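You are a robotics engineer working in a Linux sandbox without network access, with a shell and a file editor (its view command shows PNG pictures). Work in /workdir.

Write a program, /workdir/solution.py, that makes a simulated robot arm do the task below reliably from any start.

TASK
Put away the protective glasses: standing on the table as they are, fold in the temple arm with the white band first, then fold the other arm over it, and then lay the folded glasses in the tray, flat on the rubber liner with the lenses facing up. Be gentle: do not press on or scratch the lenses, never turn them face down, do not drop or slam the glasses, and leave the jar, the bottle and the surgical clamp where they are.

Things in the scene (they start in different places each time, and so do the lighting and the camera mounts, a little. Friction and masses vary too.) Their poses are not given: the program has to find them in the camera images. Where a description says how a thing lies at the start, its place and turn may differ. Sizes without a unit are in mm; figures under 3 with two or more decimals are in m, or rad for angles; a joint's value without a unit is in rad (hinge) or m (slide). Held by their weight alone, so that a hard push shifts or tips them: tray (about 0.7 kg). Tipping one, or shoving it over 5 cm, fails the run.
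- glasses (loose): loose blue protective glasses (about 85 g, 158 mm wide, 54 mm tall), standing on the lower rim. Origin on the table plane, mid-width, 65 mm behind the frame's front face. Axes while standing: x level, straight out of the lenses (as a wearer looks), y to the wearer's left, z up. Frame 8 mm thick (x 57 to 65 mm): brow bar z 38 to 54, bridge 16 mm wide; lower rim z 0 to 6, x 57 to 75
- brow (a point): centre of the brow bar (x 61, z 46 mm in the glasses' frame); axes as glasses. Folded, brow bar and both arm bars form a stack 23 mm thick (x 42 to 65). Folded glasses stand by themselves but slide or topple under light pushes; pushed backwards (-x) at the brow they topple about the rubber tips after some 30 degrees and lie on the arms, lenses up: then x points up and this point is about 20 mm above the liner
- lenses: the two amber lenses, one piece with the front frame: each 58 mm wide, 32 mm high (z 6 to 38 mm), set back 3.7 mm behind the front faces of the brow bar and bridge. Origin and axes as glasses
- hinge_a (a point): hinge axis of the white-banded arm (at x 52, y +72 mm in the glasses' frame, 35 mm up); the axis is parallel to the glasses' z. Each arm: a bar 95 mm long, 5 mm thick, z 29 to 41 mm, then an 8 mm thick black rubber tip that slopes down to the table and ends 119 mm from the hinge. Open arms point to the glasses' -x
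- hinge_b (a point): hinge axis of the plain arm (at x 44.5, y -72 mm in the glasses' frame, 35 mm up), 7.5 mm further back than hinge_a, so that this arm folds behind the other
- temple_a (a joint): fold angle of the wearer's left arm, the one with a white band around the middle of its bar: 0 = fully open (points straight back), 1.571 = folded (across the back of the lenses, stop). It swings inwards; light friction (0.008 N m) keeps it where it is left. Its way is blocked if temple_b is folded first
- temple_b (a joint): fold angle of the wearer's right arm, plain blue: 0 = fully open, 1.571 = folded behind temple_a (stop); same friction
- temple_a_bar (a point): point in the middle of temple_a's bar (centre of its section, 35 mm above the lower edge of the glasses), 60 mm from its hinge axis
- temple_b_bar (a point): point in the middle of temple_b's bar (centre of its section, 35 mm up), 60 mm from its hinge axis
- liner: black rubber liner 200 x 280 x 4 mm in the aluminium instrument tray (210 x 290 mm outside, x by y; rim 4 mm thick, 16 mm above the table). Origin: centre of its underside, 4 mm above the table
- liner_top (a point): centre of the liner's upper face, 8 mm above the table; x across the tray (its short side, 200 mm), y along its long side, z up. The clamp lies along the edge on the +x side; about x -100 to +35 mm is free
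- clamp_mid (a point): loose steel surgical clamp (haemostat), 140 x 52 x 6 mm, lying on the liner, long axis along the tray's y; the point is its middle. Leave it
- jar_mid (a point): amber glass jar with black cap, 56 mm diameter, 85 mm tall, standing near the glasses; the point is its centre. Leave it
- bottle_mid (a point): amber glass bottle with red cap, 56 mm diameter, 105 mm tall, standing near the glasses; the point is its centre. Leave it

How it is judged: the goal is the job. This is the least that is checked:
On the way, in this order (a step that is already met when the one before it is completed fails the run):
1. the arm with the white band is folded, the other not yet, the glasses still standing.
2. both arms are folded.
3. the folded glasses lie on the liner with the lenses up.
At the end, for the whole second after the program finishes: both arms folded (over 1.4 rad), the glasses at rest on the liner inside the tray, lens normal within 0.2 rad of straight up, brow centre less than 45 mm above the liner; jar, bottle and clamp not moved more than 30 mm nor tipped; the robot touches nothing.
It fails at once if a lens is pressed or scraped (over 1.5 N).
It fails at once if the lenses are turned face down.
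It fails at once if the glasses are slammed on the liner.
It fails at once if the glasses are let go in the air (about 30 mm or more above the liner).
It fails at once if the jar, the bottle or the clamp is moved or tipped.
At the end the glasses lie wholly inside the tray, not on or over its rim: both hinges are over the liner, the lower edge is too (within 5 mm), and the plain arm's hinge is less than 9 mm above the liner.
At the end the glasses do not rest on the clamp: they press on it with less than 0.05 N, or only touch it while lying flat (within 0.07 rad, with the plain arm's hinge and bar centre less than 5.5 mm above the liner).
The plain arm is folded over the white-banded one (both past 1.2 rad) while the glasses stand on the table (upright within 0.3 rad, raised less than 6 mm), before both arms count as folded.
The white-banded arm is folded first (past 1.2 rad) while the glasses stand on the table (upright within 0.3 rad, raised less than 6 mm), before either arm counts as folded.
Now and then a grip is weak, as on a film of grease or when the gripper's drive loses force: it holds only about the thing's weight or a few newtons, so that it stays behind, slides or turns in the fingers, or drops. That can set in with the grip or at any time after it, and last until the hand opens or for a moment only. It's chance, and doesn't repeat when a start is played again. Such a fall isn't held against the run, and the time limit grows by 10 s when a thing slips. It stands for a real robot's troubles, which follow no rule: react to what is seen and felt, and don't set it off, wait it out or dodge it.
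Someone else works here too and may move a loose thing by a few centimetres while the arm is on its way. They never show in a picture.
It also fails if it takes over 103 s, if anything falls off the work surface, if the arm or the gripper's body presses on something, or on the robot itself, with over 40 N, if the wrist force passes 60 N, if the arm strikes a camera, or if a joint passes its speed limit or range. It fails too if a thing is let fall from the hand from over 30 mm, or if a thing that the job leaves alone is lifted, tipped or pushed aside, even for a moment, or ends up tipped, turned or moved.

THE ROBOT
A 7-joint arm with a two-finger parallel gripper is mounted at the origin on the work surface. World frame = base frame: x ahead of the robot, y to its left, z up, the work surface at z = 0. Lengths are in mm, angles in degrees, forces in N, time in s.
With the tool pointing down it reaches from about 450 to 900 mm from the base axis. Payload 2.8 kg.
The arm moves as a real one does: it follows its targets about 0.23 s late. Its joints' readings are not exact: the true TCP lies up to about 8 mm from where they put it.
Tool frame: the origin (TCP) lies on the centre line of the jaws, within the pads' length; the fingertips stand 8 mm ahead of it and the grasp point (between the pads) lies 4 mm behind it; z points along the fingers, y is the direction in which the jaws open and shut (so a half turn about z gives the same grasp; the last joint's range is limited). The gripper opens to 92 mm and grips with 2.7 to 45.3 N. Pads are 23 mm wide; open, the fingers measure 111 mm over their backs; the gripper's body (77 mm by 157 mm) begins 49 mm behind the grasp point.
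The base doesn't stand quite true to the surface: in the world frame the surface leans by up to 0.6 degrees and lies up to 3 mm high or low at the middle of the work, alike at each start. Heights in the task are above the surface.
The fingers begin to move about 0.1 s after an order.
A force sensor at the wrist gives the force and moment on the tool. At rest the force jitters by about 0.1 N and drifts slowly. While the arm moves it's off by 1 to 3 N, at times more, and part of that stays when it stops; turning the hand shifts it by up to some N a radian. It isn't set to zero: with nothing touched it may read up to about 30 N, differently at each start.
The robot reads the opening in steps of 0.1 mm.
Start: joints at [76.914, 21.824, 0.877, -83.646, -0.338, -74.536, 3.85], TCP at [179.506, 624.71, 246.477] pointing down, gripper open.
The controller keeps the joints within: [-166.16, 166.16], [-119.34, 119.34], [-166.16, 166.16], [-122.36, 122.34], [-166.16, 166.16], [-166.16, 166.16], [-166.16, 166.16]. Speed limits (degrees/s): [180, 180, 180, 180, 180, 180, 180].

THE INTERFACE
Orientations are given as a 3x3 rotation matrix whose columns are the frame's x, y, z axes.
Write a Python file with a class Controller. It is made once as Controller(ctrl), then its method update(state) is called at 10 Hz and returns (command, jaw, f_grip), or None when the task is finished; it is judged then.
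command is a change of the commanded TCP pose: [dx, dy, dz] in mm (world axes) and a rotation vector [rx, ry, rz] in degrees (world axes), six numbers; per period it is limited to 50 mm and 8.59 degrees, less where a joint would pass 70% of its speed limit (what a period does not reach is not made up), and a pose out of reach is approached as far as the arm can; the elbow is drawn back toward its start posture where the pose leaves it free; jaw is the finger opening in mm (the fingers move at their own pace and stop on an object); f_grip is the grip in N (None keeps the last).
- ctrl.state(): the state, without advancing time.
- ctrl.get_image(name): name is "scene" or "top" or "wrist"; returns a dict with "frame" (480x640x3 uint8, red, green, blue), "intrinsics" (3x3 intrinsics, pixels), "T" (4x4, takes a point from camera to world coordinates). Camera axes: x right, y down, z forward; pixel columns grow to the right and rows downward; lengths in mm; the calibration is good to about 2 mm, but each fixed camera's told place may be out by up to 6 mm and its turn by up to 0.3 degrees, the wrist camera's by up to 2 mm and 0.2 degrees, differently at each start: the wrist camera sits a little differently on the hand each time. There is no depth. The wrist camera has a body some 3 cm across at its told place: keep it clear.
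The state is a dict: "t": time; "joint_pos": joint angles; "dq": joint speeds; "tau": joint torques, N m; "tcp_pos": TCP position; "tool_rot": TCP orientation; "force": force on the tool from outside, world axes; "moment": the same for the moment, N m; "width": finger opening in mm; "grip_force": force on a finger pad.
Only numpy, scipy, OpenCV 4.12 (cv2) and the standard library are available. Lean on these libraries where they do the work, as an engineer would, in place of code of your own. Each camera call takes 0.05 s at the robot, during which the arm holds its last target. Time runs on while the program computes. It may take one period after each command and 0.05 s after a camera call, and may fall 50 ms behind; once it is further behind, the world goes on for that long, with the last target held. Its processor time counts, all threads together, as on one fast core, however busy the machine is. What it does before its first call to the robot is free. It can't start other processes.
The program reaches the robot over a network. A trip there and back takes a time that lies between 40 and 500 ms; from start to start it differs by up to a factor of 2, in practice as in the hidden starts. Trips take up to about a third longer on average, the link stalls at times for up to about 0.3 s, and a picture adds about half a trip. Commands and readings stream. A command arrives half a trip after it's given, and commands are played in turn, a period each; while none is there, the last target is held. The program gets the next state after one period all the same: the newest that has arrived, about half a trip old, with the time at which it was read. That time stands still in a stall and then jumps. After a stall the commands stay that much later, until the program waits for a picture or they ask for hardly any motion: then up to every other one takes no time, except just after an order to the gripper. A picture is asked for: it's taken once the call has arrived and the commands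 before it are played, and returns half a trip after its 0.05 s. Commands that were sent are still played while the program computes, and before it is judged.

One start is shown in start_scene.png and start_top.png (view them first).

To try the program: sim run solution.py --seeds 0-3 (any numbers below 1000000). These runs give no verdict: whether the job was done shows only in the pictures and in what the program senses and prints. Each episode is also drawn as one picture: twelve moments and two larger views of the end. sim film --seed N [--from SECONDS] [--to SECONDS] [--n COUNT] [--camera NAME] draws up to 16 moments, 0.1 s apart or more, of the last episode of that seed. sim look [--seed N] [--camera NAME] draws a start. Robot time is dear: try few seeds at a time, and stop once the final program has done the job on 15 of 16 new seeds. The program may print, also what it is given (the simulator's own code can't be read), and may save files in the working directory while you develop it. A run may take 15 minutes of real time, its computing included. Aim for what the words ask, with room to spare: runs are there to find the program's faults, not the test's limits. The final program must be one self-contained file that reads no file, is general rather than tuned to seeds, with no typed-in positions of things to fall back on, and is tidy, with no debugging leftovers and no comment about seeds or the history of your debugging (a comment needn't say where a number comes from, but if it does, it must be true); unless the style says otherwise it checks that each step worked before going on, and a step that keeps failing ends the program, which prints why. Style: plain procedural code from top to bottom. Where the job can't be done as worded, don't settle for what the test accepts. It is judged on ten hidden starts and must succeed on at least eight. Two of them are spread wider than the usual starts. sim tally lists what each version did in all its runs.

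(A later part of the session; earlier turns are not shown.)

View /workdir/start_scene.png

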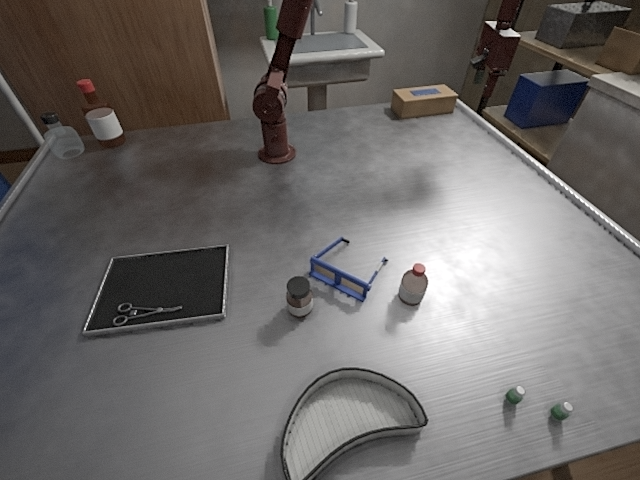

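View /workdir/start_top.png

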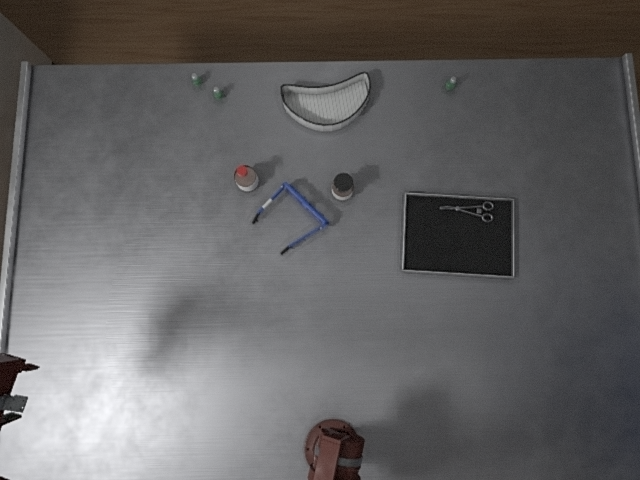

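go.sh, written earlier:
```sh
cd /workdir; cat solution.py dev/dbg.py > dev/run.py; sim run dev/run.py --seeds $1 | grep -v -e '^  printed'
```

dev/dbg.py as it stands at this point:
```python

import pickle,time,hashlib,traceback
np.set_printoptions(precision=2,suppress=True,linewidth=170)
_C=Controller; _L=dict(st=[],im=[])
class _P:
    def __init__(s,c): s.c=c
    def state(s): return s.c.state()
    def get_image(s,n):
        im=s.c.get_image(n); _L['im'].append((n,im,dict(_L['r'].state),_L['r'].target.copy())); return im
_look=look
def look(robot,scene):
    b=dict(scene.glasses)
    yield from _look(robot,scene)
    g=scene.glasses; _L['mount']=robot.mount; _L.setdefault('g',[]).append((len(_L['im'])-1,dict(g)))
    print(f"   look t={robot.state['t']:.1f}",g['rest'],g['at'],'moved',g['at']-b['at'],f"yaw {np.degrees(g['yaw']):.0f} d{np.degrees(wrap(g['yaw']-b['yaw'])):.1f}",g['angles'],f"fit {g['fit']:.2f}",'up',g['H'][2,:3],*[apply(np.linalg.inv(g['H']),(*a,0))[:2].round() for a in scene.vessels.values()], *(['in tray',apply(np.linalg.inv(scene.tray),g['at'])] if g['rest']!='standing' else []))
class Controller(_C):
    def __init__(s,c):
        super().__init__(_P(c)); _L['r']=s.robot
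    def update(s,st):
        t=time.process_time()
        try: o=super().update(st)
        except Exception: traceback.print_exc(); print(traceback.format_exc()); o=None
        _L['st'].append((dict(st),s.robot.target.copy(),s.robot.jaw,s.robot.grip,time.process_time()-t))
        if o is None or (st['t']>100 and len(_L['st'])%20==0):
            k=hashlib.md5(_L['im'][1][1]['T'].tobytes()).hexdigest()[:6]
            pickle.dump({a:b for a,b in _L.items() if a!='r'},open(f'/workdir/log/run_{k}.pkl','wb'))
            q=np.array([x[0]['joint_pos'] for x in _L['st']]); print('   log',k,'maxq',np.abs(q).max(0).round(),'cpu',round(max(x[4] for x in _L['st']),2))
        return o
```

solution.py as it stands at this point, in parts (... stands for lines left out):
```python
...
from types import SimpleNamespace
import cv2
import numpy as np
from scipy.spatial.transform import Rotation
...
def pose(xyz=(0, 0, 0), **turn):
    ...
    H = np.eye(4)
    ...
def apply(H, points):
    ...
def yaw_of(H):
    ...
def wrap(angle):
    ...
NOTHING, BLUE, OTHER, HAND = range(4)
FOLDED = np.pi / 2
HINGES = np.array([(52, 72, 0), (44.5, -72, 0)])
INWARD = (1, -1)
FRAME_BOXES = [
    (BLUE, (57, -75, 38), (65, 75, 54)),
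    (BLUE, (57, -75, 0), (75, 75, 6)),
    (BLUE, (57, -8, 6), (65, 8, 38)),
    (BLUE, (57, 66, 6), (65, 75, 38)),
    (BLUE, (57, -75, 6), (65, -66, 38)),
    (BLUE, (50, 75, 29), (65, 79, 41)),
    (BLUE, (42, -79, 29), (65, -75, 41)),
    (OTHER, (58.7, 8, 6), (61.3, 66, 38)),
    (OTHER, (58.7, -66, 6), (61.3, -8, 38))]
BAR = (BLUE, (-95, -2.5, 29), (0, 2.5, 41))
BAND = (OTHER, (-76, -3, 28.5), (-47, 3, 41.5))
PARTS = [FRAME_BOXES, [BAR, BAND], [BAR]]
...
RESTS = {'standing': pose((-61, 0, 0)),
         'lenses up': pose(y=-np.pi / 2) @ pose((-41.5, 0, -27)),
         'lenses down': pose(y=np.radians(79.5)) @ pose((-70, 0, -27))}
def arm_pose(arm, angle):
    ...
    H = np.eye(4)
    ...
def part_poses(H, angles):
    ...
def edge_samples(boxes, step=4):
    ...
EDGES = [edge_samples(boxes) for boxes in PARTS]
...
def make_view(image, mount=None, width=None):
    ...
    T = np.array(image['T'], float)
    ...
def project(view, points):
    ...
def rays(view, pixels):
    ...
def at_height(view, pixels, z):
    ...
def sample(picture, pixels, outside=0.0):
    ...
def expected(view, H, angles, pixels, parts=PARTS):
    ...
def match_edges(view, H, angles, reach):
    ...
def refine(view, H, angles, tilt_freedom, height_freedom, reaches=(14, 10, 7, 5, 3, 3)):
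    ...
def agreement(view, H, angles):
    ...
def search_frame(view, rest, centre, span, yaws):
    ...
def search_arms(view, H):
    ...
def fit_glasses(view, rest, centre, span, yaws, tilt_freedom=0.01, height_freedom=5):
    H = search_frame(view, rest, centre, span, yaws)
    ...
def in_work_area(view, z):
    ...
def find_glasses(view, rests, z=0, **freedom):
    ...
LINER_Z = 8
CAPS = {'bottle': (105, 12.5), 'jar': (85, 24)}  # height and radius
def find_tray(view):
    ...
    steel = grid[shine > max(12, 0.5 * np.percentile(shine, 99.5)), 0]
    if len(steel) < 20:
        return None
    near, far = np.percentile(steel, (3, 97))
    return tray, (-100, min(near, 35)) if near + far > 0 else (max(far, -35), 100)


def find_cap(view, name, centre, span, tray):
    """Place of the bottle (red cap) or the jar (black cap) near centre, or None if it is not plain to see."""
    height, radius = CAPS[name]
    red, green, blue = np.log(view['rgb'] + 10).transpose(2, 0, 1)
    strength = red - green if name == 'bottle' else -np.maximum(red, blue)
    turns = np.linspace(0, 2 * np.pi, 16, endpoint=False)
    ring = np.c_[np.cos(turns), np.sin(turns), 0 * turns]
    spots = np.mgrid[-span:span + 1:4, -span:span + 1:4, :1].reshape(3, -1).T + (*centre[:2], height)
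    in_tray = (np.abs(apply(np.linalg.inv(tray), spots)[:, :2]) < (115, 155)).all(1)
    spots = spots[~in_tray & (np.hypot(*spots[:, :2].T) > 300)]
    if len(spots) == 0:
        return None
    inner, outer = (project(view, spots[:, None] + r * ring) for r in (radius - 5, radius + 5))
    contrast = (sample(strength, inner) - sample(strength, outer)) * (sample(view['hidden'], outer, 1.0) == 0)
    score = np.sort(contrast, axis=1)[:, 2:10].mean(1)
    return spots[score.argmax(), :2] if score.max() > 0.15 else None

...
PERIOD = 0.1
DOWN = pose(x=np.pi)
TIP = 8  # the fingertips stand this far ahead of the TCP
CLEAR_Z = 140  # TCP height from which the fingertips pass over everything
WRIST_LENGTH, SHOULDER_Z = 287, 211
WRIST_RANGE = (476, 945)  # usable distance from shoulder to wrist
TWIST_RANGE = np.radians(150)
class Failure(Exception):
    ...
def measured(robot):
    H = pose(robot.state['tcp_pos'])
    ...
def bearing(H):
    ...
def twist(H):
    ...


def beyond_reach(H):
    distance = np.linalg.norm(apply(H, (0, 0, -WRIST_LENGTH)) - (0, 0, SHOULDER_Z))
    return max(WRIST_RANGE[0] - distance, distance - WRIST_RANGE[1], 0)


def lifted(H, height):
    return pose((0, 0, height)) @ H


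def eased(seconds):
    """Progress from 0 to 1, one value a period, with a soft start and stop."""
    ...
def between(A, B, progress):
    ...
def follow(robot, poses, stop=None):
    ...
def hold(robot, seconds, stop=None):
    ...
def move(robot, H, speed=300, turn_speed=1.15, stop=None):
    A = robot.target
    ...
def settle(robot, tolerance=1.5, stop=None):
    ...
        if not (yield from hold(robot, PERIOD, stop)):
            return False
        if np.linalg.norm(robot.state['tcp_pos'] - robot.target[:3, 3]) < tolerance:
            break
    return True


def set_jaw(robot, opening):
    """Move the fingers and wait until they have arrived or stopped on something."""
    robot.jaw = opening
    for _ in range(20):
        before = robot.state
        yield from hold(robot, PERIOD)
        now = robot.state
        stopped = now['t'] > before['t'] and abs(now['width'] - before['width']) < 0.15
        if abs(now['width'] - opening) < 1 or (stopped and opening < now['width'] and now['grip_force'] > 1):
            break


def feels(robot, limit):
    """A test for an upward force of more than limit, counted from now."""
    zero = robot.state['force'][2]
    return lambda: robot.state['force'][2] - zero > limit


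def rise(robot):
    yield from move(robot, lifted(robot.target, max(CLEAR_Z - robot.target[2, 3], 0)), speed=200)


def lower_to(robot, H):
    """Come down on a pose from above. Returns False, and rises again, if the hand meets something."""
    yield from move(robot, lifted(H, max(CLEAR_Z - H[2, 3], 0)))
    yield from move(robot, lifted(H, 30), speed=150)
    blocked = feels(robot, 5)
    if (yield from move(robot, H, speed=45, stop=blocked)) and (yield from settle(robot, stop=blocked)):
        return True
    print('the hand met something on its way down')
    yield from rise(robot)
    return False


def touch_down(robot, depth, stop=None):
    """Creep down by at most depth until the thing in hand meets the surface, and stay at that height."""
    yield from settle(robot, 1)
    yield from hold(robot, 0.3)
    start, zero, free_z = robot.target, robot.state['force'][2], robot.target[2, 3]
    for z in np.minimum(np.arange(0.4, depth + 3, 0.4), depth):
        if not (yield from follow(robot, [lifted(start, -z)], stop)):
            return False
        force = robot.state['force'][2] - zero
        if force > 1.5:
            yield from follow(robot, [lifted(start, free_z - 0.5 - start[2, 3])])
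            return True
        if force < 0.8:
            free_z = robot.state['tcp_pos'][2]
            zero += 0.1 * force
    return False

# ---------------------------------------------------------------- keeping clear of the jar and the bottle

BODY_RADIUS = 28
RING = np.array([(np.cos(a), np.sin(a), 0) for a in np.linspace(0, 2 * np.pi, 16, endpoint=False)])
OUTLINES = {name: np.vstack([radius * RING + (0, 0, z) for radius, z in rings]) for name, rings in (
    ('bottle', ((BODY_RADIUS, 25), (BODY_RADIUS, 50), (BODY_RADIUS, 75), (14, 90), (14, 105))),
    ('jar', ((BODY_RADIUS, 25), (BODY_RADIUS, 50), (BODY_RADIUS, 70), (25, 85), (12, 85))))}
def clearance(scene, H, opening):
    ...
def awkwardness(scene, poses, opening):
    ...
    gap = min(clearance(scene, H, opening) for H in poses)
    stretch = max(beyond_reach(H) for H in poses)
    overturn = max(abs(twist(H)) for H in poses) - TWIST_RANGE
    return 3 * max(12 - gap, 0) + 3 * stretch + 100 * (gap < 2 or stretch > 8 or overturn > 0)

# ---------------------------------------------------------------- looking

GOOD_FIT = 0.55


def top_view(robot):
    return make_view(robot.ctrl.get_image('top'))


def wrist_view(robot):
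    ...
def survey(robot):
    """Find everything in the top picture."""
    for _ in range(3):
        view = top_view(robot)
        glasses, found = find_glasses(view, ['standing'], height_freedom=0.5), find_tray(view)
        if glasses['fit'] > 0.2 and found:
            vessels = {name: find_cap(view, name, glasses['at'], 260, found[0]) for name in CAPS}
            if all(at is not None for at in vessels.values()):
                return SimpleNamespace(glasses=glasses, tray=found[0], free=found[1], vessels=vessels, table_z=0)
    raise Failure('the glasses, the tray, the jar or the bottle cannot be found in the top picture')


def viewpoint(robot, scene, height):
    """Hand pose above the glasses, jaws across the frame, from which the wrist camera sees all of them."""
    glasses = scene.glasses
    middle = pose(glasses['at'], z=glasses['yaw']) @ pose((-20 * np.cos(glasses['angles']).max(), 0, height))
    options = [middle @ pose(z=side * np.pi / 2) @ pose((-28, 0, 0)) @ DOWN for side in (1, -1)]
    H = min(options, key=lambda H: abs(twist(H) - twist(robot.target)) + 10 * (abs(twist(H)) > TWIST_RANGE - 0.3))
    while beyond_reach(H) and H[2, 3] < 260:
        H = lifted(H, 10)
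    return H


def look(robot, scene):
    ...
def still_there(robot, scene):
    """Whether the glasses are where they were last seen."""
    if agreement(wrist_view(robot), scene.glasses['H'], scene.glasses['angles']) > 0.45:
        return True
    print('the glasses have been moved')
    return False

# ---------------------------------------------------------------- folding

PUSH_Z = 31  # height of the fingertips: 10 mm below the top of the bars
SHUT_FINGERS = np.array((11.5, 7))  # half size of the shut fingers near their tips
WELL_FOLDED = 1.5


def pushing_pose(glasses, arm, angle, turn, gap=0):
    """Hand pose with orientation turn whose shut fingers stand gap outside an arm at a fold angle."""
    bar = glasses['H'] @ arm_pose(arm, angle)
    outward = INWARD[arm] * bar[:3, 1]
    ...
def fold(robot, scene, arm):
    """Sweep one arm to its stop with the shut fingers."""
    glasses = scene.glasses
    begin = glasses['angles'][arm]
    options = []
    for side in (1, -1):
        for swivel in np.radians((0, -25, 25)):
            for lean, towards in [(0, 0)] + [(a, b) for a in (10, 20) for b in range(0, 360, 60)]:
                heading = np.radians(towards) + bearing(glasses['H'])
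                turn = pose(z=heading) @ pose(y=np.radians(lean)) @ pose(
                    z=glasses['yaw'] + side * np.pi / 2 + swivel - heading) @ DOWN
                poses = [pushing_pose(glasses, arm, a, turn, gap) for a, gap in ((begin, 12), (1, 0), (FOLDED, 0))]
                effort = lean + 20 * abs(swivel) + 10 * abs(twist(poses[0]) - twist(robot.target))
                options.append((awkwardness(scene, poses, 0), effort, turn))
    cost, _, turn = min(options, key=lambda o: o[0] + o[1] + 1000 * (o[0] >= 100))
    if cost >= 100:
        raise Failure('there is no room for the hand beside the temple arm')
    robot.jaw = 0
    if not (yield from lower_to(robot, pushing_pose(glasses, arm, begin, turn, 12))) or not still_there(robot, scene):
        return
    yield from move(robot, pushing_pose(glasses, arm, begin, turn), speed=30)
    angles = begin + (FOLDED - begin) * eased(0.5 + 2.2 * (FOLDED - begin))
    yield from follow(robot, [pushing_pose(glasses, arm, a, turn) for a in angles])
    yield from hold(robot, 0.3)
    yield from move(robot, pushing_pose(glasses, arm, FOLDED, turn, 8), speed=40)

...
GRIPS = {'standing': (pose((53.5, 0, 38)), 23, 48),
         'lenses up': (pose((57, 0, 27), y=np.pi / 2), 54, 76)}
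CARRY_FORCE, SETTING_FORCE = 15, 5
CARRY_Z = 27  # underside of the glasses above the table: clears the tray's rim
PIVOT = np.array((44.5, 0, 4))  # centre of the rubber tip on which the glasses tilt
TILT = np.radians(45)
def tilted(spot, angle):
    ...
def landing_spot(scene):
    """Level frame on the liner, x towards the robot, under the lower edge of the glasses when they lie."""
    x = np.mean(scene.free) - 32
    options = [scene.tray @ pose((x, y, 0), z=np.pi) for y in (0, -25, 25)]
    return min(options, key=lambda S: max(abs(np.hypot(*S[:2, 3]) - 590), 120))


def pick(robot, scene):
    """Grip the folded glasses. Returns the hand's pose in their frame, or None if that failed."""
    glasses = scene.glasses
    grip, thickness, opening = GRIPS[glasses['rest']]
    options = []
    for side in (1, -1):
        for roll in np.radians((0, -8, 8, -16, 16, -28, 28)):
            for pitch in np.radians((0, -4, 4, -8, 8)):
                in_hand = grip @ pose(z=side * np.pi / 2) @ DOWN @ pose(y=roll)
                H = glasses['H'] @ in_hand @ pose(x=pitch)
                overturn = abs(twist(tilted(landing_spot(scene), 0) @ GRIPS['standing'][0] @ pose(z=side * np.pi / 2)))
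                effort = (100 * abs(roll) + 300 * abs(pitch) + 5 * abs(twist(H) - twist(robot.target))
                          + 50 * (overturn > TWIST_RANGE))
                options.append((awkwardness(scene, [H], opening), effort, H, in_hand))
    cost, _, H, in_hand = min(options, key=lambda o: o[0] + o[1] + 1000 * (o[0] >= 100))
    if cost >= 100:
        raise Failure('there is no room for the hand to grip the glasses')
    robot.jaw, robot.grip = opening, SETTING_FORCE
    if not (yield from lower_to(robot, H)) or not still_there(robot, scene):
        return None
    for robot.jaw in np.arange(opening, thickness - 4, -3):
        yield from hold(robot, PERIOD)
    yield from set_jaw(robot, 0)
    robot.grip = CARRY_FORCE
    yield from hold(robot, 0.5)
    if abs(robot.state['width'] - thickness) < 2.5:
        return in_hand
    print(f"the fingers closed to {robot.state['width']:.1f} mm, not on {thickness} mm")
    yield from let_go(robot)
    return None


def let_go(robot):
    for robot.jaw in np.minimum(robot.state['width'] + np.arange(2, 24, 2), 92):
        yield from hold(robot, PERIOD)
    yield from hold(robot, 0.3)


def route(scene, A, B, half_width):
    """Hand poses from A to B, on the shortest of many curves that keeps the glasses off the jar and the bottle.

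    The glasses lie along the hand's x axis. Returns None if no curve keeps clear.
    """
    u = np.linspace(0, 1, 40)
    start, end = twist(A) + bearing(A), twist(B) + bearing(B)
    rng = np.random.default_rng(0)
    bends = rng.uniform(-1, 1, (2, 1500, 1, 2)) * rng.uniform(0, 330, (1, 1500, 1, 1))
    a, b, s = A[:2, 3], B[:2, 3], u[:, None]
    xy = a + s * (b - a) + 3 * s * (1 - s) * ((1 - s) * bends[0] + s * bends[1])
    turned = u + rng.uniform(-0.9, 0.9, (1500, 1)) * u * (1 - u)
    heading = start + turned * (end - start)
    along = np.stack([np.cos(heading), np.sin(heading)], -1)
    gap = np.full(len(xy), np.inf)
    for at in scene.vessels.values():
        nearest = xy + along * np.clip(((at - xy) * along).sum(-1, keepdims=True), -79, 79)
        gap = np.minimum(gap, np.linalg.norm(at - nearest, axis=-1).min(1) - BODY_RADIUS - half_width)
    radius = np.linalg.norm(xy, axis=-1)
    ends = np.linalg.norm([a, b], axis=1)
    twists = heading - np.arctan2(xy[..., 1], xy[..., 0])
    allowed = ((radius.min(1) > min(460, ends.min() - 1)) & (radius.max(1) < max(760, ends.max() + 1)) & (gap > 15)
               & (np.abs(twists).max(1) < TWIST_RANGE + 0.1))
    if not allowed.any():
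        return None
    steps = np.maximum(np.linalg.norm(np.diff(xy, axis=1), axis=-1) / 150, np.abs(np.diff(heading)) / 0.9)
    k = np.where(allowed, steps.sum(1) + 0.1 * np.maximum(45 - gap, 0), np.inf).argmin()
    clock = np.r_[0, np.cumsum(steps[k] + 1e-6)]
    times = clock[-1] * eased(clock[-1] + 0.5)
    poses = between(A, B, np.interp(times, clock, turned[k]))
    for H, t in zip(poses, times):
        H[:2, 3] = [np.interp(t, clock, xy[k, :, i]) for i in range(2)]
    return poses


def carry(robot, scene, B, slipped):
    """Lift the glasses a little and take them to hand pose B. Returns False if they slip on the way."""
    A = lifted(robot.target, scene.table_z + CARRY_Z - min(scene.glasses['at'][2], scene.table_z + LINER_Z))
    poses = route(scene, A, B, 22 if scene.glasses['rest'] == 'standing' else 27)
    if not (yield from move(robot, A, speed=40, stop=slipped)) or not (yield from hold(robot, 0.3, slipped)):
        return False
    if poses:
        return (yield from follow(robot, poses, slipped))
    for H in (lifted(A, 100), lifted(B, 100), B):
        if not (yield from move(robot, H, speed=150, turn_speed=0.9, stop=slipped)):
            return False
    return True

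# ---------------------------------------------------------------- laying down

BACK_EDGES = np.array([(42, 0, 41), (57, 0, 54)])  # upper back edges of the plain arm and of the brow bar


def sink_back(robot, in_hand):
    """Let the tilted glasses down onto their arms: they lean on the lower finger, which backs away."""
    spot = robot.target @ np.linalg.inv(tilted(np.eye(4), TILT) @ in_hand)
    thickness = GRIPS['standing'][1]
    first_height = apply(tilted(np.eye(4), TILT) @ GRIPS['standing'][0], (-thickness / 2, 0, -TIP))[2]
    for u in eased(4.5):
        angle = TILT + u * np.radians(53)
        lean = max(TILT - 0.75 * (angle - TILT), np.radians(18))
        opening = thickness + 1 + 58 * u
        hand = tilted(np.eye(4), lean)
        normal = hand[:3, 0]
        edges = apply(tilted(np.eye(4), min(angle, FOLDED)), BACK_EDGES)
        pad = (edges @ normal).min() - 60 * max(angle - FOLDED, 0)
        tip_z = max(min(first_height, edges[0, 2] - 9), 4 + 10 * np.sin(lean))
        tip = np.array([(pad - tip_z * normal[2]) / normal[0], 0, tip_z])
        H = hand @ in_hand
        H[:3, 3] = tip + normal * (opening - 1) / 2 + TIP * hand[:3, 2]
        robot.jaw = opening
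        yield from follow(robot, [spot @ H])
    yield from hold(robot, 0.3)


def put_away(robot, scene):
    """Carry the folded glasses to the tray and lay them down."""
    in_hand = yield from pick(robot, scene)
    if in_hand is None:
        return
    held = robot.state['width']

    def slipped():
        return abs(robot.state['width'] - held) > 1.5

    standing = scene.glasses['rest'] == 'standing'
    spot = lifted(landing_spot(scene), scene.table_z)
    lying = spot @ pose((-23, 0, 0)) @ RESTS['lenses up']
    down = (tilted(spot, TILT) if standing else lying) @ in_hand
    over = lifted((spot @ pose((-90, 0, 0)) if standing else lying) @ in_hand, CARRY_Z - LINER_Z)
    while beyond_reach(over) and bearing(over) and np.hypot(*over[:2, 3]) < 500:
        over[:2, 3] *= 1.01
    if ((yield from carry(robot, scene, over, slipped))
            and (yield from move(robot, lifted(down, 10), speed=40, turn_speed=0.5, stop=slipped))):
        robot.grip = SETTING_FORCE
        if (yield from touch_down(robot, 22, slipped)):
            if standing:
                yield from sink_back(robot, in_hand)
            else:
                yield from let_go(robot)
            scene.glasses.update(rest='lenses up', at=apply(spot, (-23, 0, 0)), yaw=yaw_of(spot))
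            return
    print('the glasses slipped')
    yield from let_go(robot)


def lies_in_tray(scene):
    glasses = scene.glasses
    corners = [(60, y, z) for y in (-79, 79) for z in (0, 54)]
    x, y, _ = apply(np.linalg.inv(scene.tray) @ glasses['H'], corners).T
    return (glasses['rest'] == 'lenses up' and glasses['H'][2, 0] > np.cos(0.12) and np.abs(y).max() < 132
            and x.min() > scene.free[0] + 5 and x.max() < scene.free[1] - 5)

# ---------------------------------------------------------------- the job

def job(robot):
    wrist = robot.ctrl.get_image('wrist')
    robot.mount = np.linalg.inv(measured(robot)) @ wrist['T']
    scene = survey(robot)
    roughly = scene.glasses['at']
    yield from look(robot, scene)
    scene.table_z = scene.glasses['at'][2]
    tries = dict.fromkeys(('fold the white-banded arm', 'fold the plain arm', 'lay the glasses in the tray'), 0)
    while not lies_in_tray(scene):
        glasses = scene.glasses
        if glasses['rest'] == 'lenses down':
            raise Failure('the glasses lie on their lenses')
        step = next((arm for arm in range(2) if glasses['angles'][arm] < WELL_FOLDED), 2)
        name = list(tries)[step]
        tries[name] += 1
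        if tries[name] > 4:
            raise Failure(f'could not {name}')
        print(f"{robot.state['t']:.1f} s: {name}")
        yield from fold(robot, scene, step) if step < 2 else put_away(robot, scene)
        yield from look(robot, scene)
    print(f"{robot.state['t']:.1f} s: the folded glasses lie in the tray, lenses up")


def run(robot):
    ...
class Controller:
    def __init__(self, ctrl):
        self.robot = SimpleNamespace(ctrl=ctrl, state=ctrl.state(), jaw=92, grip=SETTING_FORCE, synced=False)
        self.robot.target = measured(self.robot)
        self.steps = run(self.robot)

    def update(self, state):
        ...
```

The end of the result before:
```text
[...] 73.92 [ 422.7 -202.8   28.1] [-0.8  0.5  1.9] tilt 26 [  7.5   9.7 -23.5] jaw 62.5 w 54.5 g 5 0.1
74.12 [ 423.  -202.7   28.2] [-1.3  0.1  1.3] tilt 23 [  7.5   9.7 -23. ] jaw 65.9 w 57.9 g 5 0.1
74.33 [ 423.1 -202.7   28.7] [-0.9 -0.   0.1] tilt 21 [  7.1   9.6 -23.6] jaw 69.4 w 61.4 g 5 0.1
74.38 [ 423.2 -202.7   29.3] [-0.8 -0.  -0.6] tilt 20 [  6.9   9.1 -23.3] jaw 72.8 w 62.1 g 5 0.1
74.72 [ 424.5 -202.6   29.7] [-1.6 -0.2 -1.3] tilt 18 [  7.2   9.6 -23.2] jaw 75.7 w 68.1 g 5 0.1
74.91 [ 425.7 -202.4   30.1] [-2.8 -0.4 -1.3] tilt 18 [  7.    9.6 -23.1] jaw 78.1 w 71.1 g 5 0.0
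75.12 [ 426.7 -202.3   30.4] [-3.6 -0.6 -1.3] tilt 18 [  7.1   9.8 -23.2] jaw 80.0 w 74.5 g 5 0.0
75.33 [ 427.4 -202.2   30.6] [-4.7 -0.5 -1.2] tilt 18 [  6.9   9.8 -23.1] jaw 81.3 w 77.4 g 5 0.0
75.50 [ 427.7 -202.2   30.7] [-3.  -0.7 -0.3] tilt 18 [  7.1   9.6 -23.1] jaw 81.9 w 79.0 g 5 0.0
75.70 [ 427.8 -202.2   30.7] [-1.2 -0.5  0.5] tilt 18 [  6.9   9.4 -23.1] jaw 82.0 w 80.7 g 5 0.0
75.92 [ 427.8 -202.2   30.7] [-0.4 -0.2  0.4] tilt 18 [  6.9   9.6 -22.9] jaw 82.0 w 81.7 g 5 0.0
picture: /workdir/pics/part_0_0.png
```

```bash
cd /workdir; sim film --seed 0 --from 72.3 --to 75.3 --n 16 --camera scene
```

View /workdir/pics/part_0_0.png

```text
picture: /workdir/pics/part_1_0.png
```

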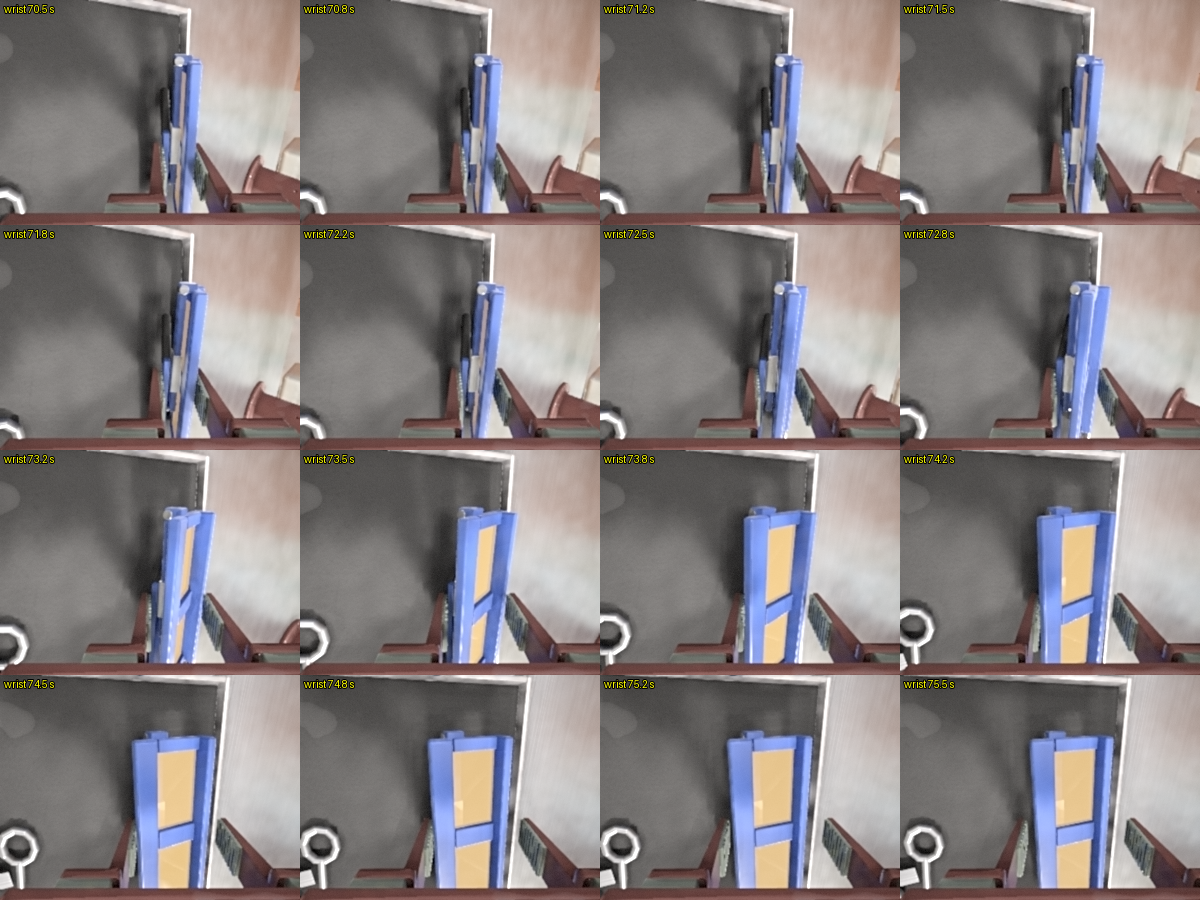

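```bash
cd /workdir; python3 - <<'E'
s=open('solution.py').read()
def cut(a,b,new):
    global s
    i=s.index(a); j=s.index(b,i); s=s[:i]+new+s[j:]
def rep(a,b):
    global s
    assert s.count(a)==1,a
    s=s.replace(a,b)
cut("def set_jaw(","def feels(",'''def ease_jaw(robot, opening, speed=30):
    """Move the fingers slowly to an opening."""
    begin = robot.state['width']
    for u in eased(abs(opening - begin) / speed):
        robot.jaw = begin + u * (opening - begin)
        yield from hold(robot, PERIOD)


def squeeze(robot, force):
    """Close the fingers with a force, and wait until they report it or are shut."""
    robot.jaw, robot.grip = 0, force
    yield from hold(robot, 2, lambda: robot.state['grip_force'] > 0.9 * force or robot.state['width'] < 2)


''')
cut("def lower_to(","def touch_down(","")
cut("def touch_down(","# ---------------------------------------------------------------- keeping",'''def touch_down(robot, depth, speed, stop=None):
    """Creep down by at most depth until the thing in hand meets the surface, and stay at that height."""
    yield from settle(robot, 1)
    yield from hold(robot, 0.3)
    start, zero, free_z = robot.target, robot.state['force'][2], robot.target[2, 3]
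    for z in np.minimum(np.arange(0, depth + speed, speed * PERIOD), depth):
        if not (yield from follow(robot, [lifted(start, -z)], stop)):
            return False
        force = robot.state['force'][2] - zero
        if force > 1.3:
            yield from follow(robot, [lifted(start, free_z - 0.5 - start[2, 3])])
            return True
        if force < 0.7:
            free_z = robot.state['tcp_pos'][2]
            zero += 0.1 * force
    return False

''')
cut("def viewpoint(","# ---------------------------------------------------------------- folding",'''def viewpoint(robot, glasses, height):
    """Hand pose above the glasses, jaws across the frame, from which the wrist camera sees all of them."""
    middle = pose(glasses['at'], z=glasses['yaw']) @ pose((-8, 0, height))
    options = [middle @ pose(z=side * np.pi / 2) @ pose((-32, 0, 0)) @ DOWN for side in (1, -1)]
    H = min(options, key=lambda H: abs(twist(H) - twist(robot.target)) + 10 * (abs(twist(H)) > TWIST_RANGE - 0.3))
    while beyond_reach(H) and H[2, 3] < 260:
        H = lifted(H, 10)
    return H


def view_glasses(robot, last, height, height_freedom, settling=0.4):
    """Take a wrist picture from above the last known place. Returns it and the best fit of the glasses."""
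    robot.jaw = OPEN
    yield from move(robot, viewpoint(robot, last, height))
    yield from hold(robot, settling)
    view = wrist_view(robot)
    yaws = last['yaw'] + np.radians(np.arange(-21, 22, 3))
    tilt_freedom = 0.01 if last['rest'] == 'standing' else 0.1
    found = fit_glasses(view, last['rest'], last['at'], 48, yaws, tilt_freedom, height_freedom)
    if found['fit'] < SURE_FIT:
        other = find_glasses(view, list(RESTS), last['at'][2], tilt_freedom=0.1)
        if other['fit'] > found['fit'] + 0.04:
            found = other
    return view, found


def vessels_in(view, scene):
    """New places of those of the jar and the bottle whose caps are wholly in a wrist picture."""
    places = {}
    for name, at in scene.vessels.items():
        height, radius = CAPS[name]
        rim = project(view, (*at, height) + (radius + 5) * RING)
        if not sample(view['hidden'], rim, 1.0).any():
            places[name] = find_cap(view, name, at, 40, scene.tray, 0.25)
    return {name: at for name, at in places.items() if at is not None}


def first_look(robot, scene):
    """Measure the table's height, and how far the top camera's places are off for the hand."""
    view, found = yield from view_glasses(robot, scene.glasses, 200, 5, settling=1.3)
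    robot.target = view['T'] @ np.linalg.inv(robot.mount)  # the arm now stands on its target
    if found['fit'] < FAIR_FIT:
        yield from look(robot, scene, 5)
    else:
        seen = vessels_in(view, scene)
        offsets = [at - scene.vessels[name] for name, at in seen.items()] + [(found['at'] - scene.glasses['at'])[:2]]
        offset = min(offsets, key=np.linalg.norm)
        if np.linalg.norm(offset) < 20:
            scene.vessels = {name: at + offset for name, at in scene.vessels.items()}
            scene.tray = pose((*offset, 0)) @ scene.tray
        scene.vessels.update(seen)
        scene.glasses = found
    scene.table_z = scene.glasses['at'][2]


def look(robot, scene, height_freedom):
    """Rise and find the glasses again: from close by, from higher up, and at last with the top camera's help."""
    yield from rise(robot)
    for attempt in range(3):
        if attempt == 2:
            yield from move(robot, pose(z=1.1 - bearing(robot.target)) @ robot.target, speed=350)
            yield from hold(robot, 0.3)
            found = find_glasses(top_view(robot), list(RESTS), height_freedom=0.5)
            if found['fit'] > 0.2:
                scene.glasses = found
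        height, freedom = (CLEAR_Z, height_freedom) if attempt == 0 else (220, 5)
        view, found = yield from view_glasses(robot, scene.glasses, height, freedom)
        if found['fit'] > FAIR_FIT:
            scene.glasses = found
            scene.vessels.update(vessels_in(view, scene))
            if np.linalg.norm(apply(np.linalg.inv(view['T']) @ robot.target, (0, 0, 0))
                              - np.linalg.inv(robot.mount)[:3, 3]) > 6:
                yield from hold(robot, 1)
                robot.target = measured(robot)
            return
    raise Failure('the glasses cannot be found')


def still_there(robot, scene):
    """Whether the glasses are where they were last seen."""
    if agreement(wrist_view(robot), scene.glasses['H'], scene.glasses['angles']) > 0.45:
        return True
    print('the glasses are no longer where they were seen')
    return False


def reach_down(robot, scene, H):
    """Come down on a hand pose at the glasses. Returns False if they have been moved or something is in the way."""
    yield from move(robot, lifted(H, max(CLEAR_Z - H[2, 3], 0)))
    yield from move(robot, lifted(H, 35), speed=130)
    yield from hold(robot, 0.3)
    if not still_there(robot, scene):
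        return False
    blocked = feels(robot, 5)
    if (yield from move(robot, H, speed=35, stop=blocked)) and (yield from settle(robot, stop=blocked)):
        return still_there(robot, scene)
    print('the hand met something on its way down')
    return False

''')
rep("GOOD_FIT = 0.55","FAIR_FIT, SURE_FIT = 0.6, 0.75")
rep("TIP = 8 ","OPEN = 92\nTIP = 8 ")
rep("def find_cap(view, name, centre, span, tray):","def find_cap(view, name, centre, span, tray, least_contrast):")
rep("score.max() > 0.15","score.max() > least_contrast")
rep("260, found[0])","260, found[0], 0.12)")
rep("    if not (yield from lower_to(robot, pushing_pose(glasses, arm, begin, turn, 12))) or not still_there(robot, scene):","    if not (yield from reach_down(robot, scene, pushing_pose(glasses, arm, begin, turn, 12))):")
rep("WELL_FOLDED = 1.5","WELL_FOLDED = 1.48")
cut("    if not (yield from lower_to(robot, H))","def route(",'''    if not (yield from reach_down(robot, scene, H)):
        return None
    yield from ease_jaw(robot, thickness - 3)
    yield from squeeze(robot, SETTING_FORCE)
    if abs(robot.state['width'] - thickness) < 2.5:
        yield from squeeze(robot, CARRY_FORCE)
        return in_hand
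    print(f"the fingers closed to {robot.state['width']:.1f} mm, not on {thickness} mm")
    yield from let_go(robot, opening)
    return None


def let_go(robot, opening):
    yield from ease_jaw(robot, opening)
    yield from hold(robot, 0.3)


''')
cut("def carry(","# ---------------------------------------------------------------- laying",'''def carrying_path(scene, A, B):
    """Hand poses from A to B: low if there is a way round the jar and the bottle, or else over them."""
    poses = route(scene, A, B, 22 if scene.glasses['rest'] == 'standing' else 27)
    if poses:
        return poses
    high_a, high_b = lifted(A, 100), lifted(B, 100)
    return between(A, high_a, eased(1.2)) + between(high_a, high_b, eased(6)) + between(high_b, B, eased(1.2))


def after_slip(robot, scene, path, in_hand):
    """If the glasses still hang in the fingers, set them down at the nearest free place of the path."""
    print('the glasses slipped')
    where = measured(robot)
    yield from hold(robot, 0.3)
    if robot.state['width'] > 4:
        outline = apply(np.linalg.inv(in_hand), [(55, y, 27) for y in np.linspace(-79, 79, 5)])
        free = [H for H in path if H[2, 3] < path[0][2, 3] + 15 and
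                (np.abs(apply(np.linalg.inv(scene.tray) @ H, outline)[:, :2]) > (150, 190)).any(1).all()]
        H = min(free + path[-1:], key=lambda H: np.linalg.norm(H[:2, 3] - robot.target[:2, 3]))
        if np.linalg.norm(H[:2, 3] - robot.target[:2, 3]) > 10:
            yield from move(robot, lifted(robot.target, 15), speed=60)
            yield from move(robot, lifted(H, robot.target[2, 3] - H[2, 3]), speed=120, turn_speed=0.7)
        yield from move(robot, H, speed=60)
        robot.grip = SETTING_FORCE
        depth = CARRY_Z - LINER_Z * (H is path[-1])
        yield from touch_down(robot, depth, 7, lambda: robot.state['width'] < 4)
        where = measured(robot)
        if robot.state['width'] > 4:
            yield from let_go(robot, GRIPS[scene.glasses['rest']][2])
    yield from move(robot, robot.target @ pose((0, 0, -35)), speed=60)
    H = where @ np.linalg.inv(in_hand)
    scene.glasses.update(at=np.r_[apply(H, (61, 0, 27))[:2], scene.table_z], yaw=yaw_of(H))

''')
rep("np.radians(53)","np.radians(55)")
rep("opening = thickness + 1 + 58 * u","opening = thickness + 1 + 66 * u")
rep("4 + 10 * np.sin(lean))","4 + 10 * np.sin(lean) + 12 * abs(in_hand[2, 0]))")
cut("    standing = scene.glasses['rest'] == 'standing'\n    spot = lifted","def lies_in_tray(",'''    standing = scene.glasses['rest'] == 'standing'
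    spot = lifted(landing_spot(scene), scene.table_z)
    lying = spot @ pose((-23, 0, 0))
    if standing:
        over = within_reach(lifted(tilted(spot @ pose((-50, 0, 0)), 0) @ in_hand, CARRY_Z - LINER_Z))
        down = tilted(spot, TILT) @ in_hand
    else:
        down = within_reach(lying @ RESTS['lenses up'] @ in_hand)
        over = lifted(down, CARRY_Z - LINER_Z)
    raised = lifted(robot.target, max(scene.table_z + CARRY_Z - scene.glasses['at'][2], 15))
    path = carrying_path(scene, raised, over)
    if ((yield from move(robot, raised, speed=35, stop=slipped)) and (yield from hold(robot, 0.4, slipped))
            and (yield from follow(robot, path, slipped))
            and (yield from move(robot, lifted(down, 11), speed=40, turn_speed=0.5, stop=slipped))):
        robot.grip = SETTING_FORCE
        if not (yield from touch_down(robot, 22, 4, slipped)) and not slipped():
            print('the liner was not felt: the glasses give in the fingers')
            yield from move(robot, lifted(down, -4), speed=20)
    if slipped():
        yield from after_slip(robot, scene, path, in_hand)
        return
    yield from sink_back(robot, in_hand) if standing else let_go(robot, GRIPS['lenses up'][2])
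    scene.glasses.update(rest='lenses up', at=lying[:3, 3], yaw=yaw_of(lying))


''')
rep('''    held = robot.state['width']

    def slipped():
        return abs(robot.state['width'] - held) > 1.5
''','''    widths = [robot.state['width']]

    def slipped():
        widths.append(robot.state['width'])
        return np.ptp(widths) > 2.5
''')
rep("def lifted(H, height):",'''def within_reach(H):
    """The pose, shifted away from the base if it is too near for the arm."""
    while beyond_reach(H) and np.hypot(*H[:2, 3]) < WRIST_RANGE[0]:
        H = pose((2 * np.cos(bearing(H)), 2 * np.sin(bearing(H)), 0)) @ H
    return H


def lifted(H, height):''')
cut("    roughly = scene","    tries =","    yield from first_look(robot, scene)\n")
cut("        step = next(","        name =",'''        a, b = glasses['angles'] if glasses['rest'] == 'standing' else (FOLDED, FOLDED)
        step = 0 if a < WELL_FOLDED and b < 1 else 1 if b < WELL_FOLDED else 2
''')
rep("""        yield from fold(robot, scene, step) if step < 2 else put_away(robot, scene)
        yield from look(robot, scene)
""","""        yield from fold(robot, scene, step) if step < 2 else put_away(robot, scene)
        yield from look(robot, scene, height_freedom=0.3 if step < 2 else 5)
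""")
rep("jaw=92, grip=SETTING_FORCE, synced=False","jaw=OPEN, grip=SETTING_FORCE")
rep("(0, -25, 25)]\n    return min(options, key=lambda S","(0, -28, 28)]\n    return min(options, key=lambda S")
open('solution.py','w').write(s)
d=open('dev/dbg.py').read()
d=d.replace("""_look=look
def look(robot,scene):
    b=dict(scene.glasses)
    yield from _look(robot,scene)
""","""def _w(f):
  def ww(robot,scene,*a,**k):
    b=dict(scene.glasses)
    yield from f(robot,scene,*a,**k)
""").replace("class Controller(_C)","""  return ww
look=_w(look); first_look=_w(first_look)
_ag=agreement; _st=still_there
def still_there(robot,scene):
    r=_st(robot,scene); n,im,st,_=_L['im'][-1]
    print(f"      there {agreement(make_view(im,robot.mount,st['width']),scene.glasses['H'],scene.glasses['angles']):.2f} tilt {np.degrees(np.arccos(min(1,-robot.target[2,2]))):.0f} gap {clearance(scene,robot.target,robot.jaw):.0f}"); return r
_td=touch_down
def touch_down(robot,*a):
    z=robot.target[2,3]; r=yield from _td(robot,*a); print(f"      touch {r} after {z-robot.target[2,3]:.1f} t={robot.state['t']:.1f}"); return r
class Controller(_C)""")
open('dev/dbg.py','w').write(d)
E
bash dev/go.sh 1-4
```

```text
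seed 1: ran (54.57 s, 0.14 s of it while the program computed)
  peaks (forces smoothed over 0.04 s; joint_speed as a share of its limit): {'wrist_N': 2.04, 'joint_speed': 0.31}
       look t=5.5 standing [ 548.78 -286.5    -5.74] moved [ 9.81 -1.64 -5.74] yaw -85 d0.4 [0.17 0.16] fit 0.84 up [-0. -0.  1.] [ 15. 153.] [161. -27.]
    5.5 s: fold the white-banded arm
          there 0.81 tilt 0 gap 27
          there 0.79 tilt 0 gap 16
       look t=17.1 standing [ 547.99 -286.51   -5.8 ] moved [-0.79 -0.01 -0.06] yaw -85 d-0.1 [1.57 0.17] fit 0.88 up [-0.02  0.    1.  ] [ 15. 154.] [161. -26.]
    17.1 s: fold the plain arm
          there 0.77 tilt 0 gap 112
          there 0.75 tilt 0 gap 103
       look t=28.7 standing [ 548.08 -286.49   -5.86] moved [ 0.09  0.02 -0.06] yaw -85 d0.2 [1.57 1.57] fit 0.87 up [-0.02  0.    1.  ] [ 15. 154.] [161. -27.]
    28.7 s: lay the glasses in the tray
          there 0.83 tilt 1 gap 40
          there 0.78 tilt 1 gap 5
          touch True after 10.3 t=46.1
       look t=52.8 lenses up [617.32 279.6    8.71] moved [2.15 2.67 6.45] yaw -179 d3.1 [1.57 1.57] fit 0.92 up [1.   0.02 0.01] [ 22. 507.] [ 21. 667.] in tray [-39.48   2.76   0.71]
    52.8 s: the folded glasses lie in the tray, lenses up
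       log 25ed36 maxq [ 77.  58.  22. 117.  10. 106. 123.] cpu 0.22
seed 2: ran (54.55 s, 0.19 s of it while the program computed)
  peaks (forces smoothed over 0.04 s; joint_speed as a share of its limit): {'wrist_N': 3.01, 'joint_speed': 0.25}
       look t=4.1 standing [527.52 298.75  -2.71] moved [-3.51  6.42 -2.71] yaw -174 d1.2 [0.3  0.31] fit 0.89 up [ 0.01 -0.01  1.  ] [  5. 163.] [173. -13.]
    4.1 s: fold the white-banded arm
          there 0.80 tilt 0 gap 42
          there 0.82 tilt 0 gap 28
       look t=15.4 standing [527.23 298.38  -2.71] moved [-0.3  -0.37  0.01] yaw -174 d-0.0 [1.56 0.31] fit 0.90 up [ 0.01 -0.01  1.  ] [  5. 162.] [172. -13.]
    15.4 s: fold the plain arm
          there 0.80 tilt 0 gap 122
          there 0.80 tilt 0 gap 114
       look t=26.6 standing [527.3  297.85  -2.7 ] moved [ 0.08 -0.53  0.01] yaw -174 d-0.2 [1.56 1.56] fit 0.93 up [ 0.01 -0.    1.  ] [  4. 161.] [173. -13.]
    26.6 s: lay the glasses in the tray
          there 0.89 tilt 1 gap 45
          there 0.88 tilt 1 gap 18
          touch True after 16.0 t=46.2
       look t=52.9 lenses up [ 409.82 -292.51    6.28] moved [ 3.95 -1.01  0.99] yaw 169 d1.3 [1.57 1.57] fit 0.92 up [ 1.   -0.01  0.01] [  32. -464.] [  33. -582.] in tray [-37.42  -0.11  -1.72]
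    52.9 s: the folded glasses lie in the tray, lenses up
       log 74aa2d maxq [ 77.  43.  16. 114.   8.  91. 114.] cpu 0.26
seed 3: ran (53.58 s, 0.15 s of it while the program computed)
  peaks (forces smoothed over 0.04 s; joint_speed as a share of its limit): {'wrist_N': 1.6, 'joint_speed': 0.47}
       look t=4.7 standing [560.67 -67.09  -5.12] moved [ 4.54  9.04 -5.12] yaw -155 d0.9 [0.58 0.1 ] fit 0.85 up [ 0.01 -0.    1.  ] [169.  21.] [ -0. 161.]
    4.7 s: fold the white-banded arm
          there 0.74 tilt 0 gap 62
          there 0.65 tilt 0 gap 47
       look t=15.2 standing [560.19 -67.27  -5.17] moved [-0.47 -0.18 -0.05] yaw -155 d-0.2 [1.56 0.09] fit 0.86 up [-0.02 -0.    1.  ] [168.  22.] [ -2. 161.]
    15.2 s: fold the plain arm
          there 0.69 tilt 0 gap 136
          there 0.57 tilt 0 gap 126
       look t=26.8 standing [559.54 -67.65  -5.21] moved [-0.66 -0.38 -0.04] yaw -155 d-0.3 [1.57 1.57] fit 0.83 up [-0.02  0.    1.  ] [167.  22.] [ -3. 161.]
    26.8 s: lay the glasses in the tray
          there 0.75 tilt 1 gap 28
          there 0.73 tilt 1 gap 16
          touch True after 9.3 t=42.8
       look t=52.0 lenses up [509.81 337.53  10.57] moved [1.19 3.43 7.69] yaw 172 d1.4 [1.57 1.57] fit 0.93 up [ 1.   -0.   -0.02] [ 33. 470.] [ 37. 493.] in tray [-40.91   3.58   2.57]
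    52.0 s: the folded glasses lie in the tray, lenses up
       log ad1b06 maxq [ 77.  48.  29. 108.  18.  93. 135.] cpu 0.23
seed 4: ran (53.96 s, 0.16 s of it while the program computed)
  peaks (forces smoothed over 0.04 s; joint_speed as a share of its limit): {'wrist_N': 9.89, 'joint_speed': 0.29}
       look t=4.2 standing [566.84 235.75  -5.22] moved [ 2.67  7.03 -5.22] yaw 16 d0.7 [0.57 0.22] fit 0.84 up [-0.01  0.    1.  ] [ 14. 159.] [173. -35.]
    4.2 s: fold the white-banded arm
          there 0.80 tilt 0 gap 59
          there 0.77 tilt 0 gap 44
       look t=15.1 standing [568.7  235.52  -5.33] moved [ 1.86 -0.23 -0.1 ] yaw 16 d-0.2 [1.57 0.23] fit 0.85 up [-0.01  0.    1.  ] [ 12. 159.] [171. -34.]
    15.1 s: fold the plain arm
          there 0.71 tilt 0 gap 120
          there 0.74 tilt 0 gap 111
       look t=26.3 standing [570.42 236.77  -5.42] moved [ 1.72  1.24 -0.09] yaw 15 d-0.8 [1.55 1.57] fit 0.83 up [-0.01  0.    1.  ] [  8. 158.] [170. -33.]
    26.3 s: lay the glasses in the tray
          there 0.81 tilt 1 gap 41
          there 0.73 tilt 1 gap 13
          touch True after 17.1 t=45.6
       look t=52.3 lenses up [ 607.98 -220.56    5.29] moved [3.08 0.72 2.51] yaw 174 d3.3 [1.57 1.57] fit 0.92 up [ 1.    0.04 -0.05] [  49. -578.] [  55. -459.] in tray [-38.58   1.22  -2.71]
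    52.3 s: the folded glasses lie in the tray, lenses up
       log 4b1557 maxq [ 77.  58.  27. 115.  19. 107.  88.] cpu 0.22
seed 1 drawn, picture: /workdir/pics/film_27_1.png
seed 2 drawn, picture: /workdir/pics/film_27_2.png
seed 3 drawn, picture: /workdir/pics/film_27_3.png
seed 4 drawn, picture: /workdir/pics/film_27_4.png
4 run
```

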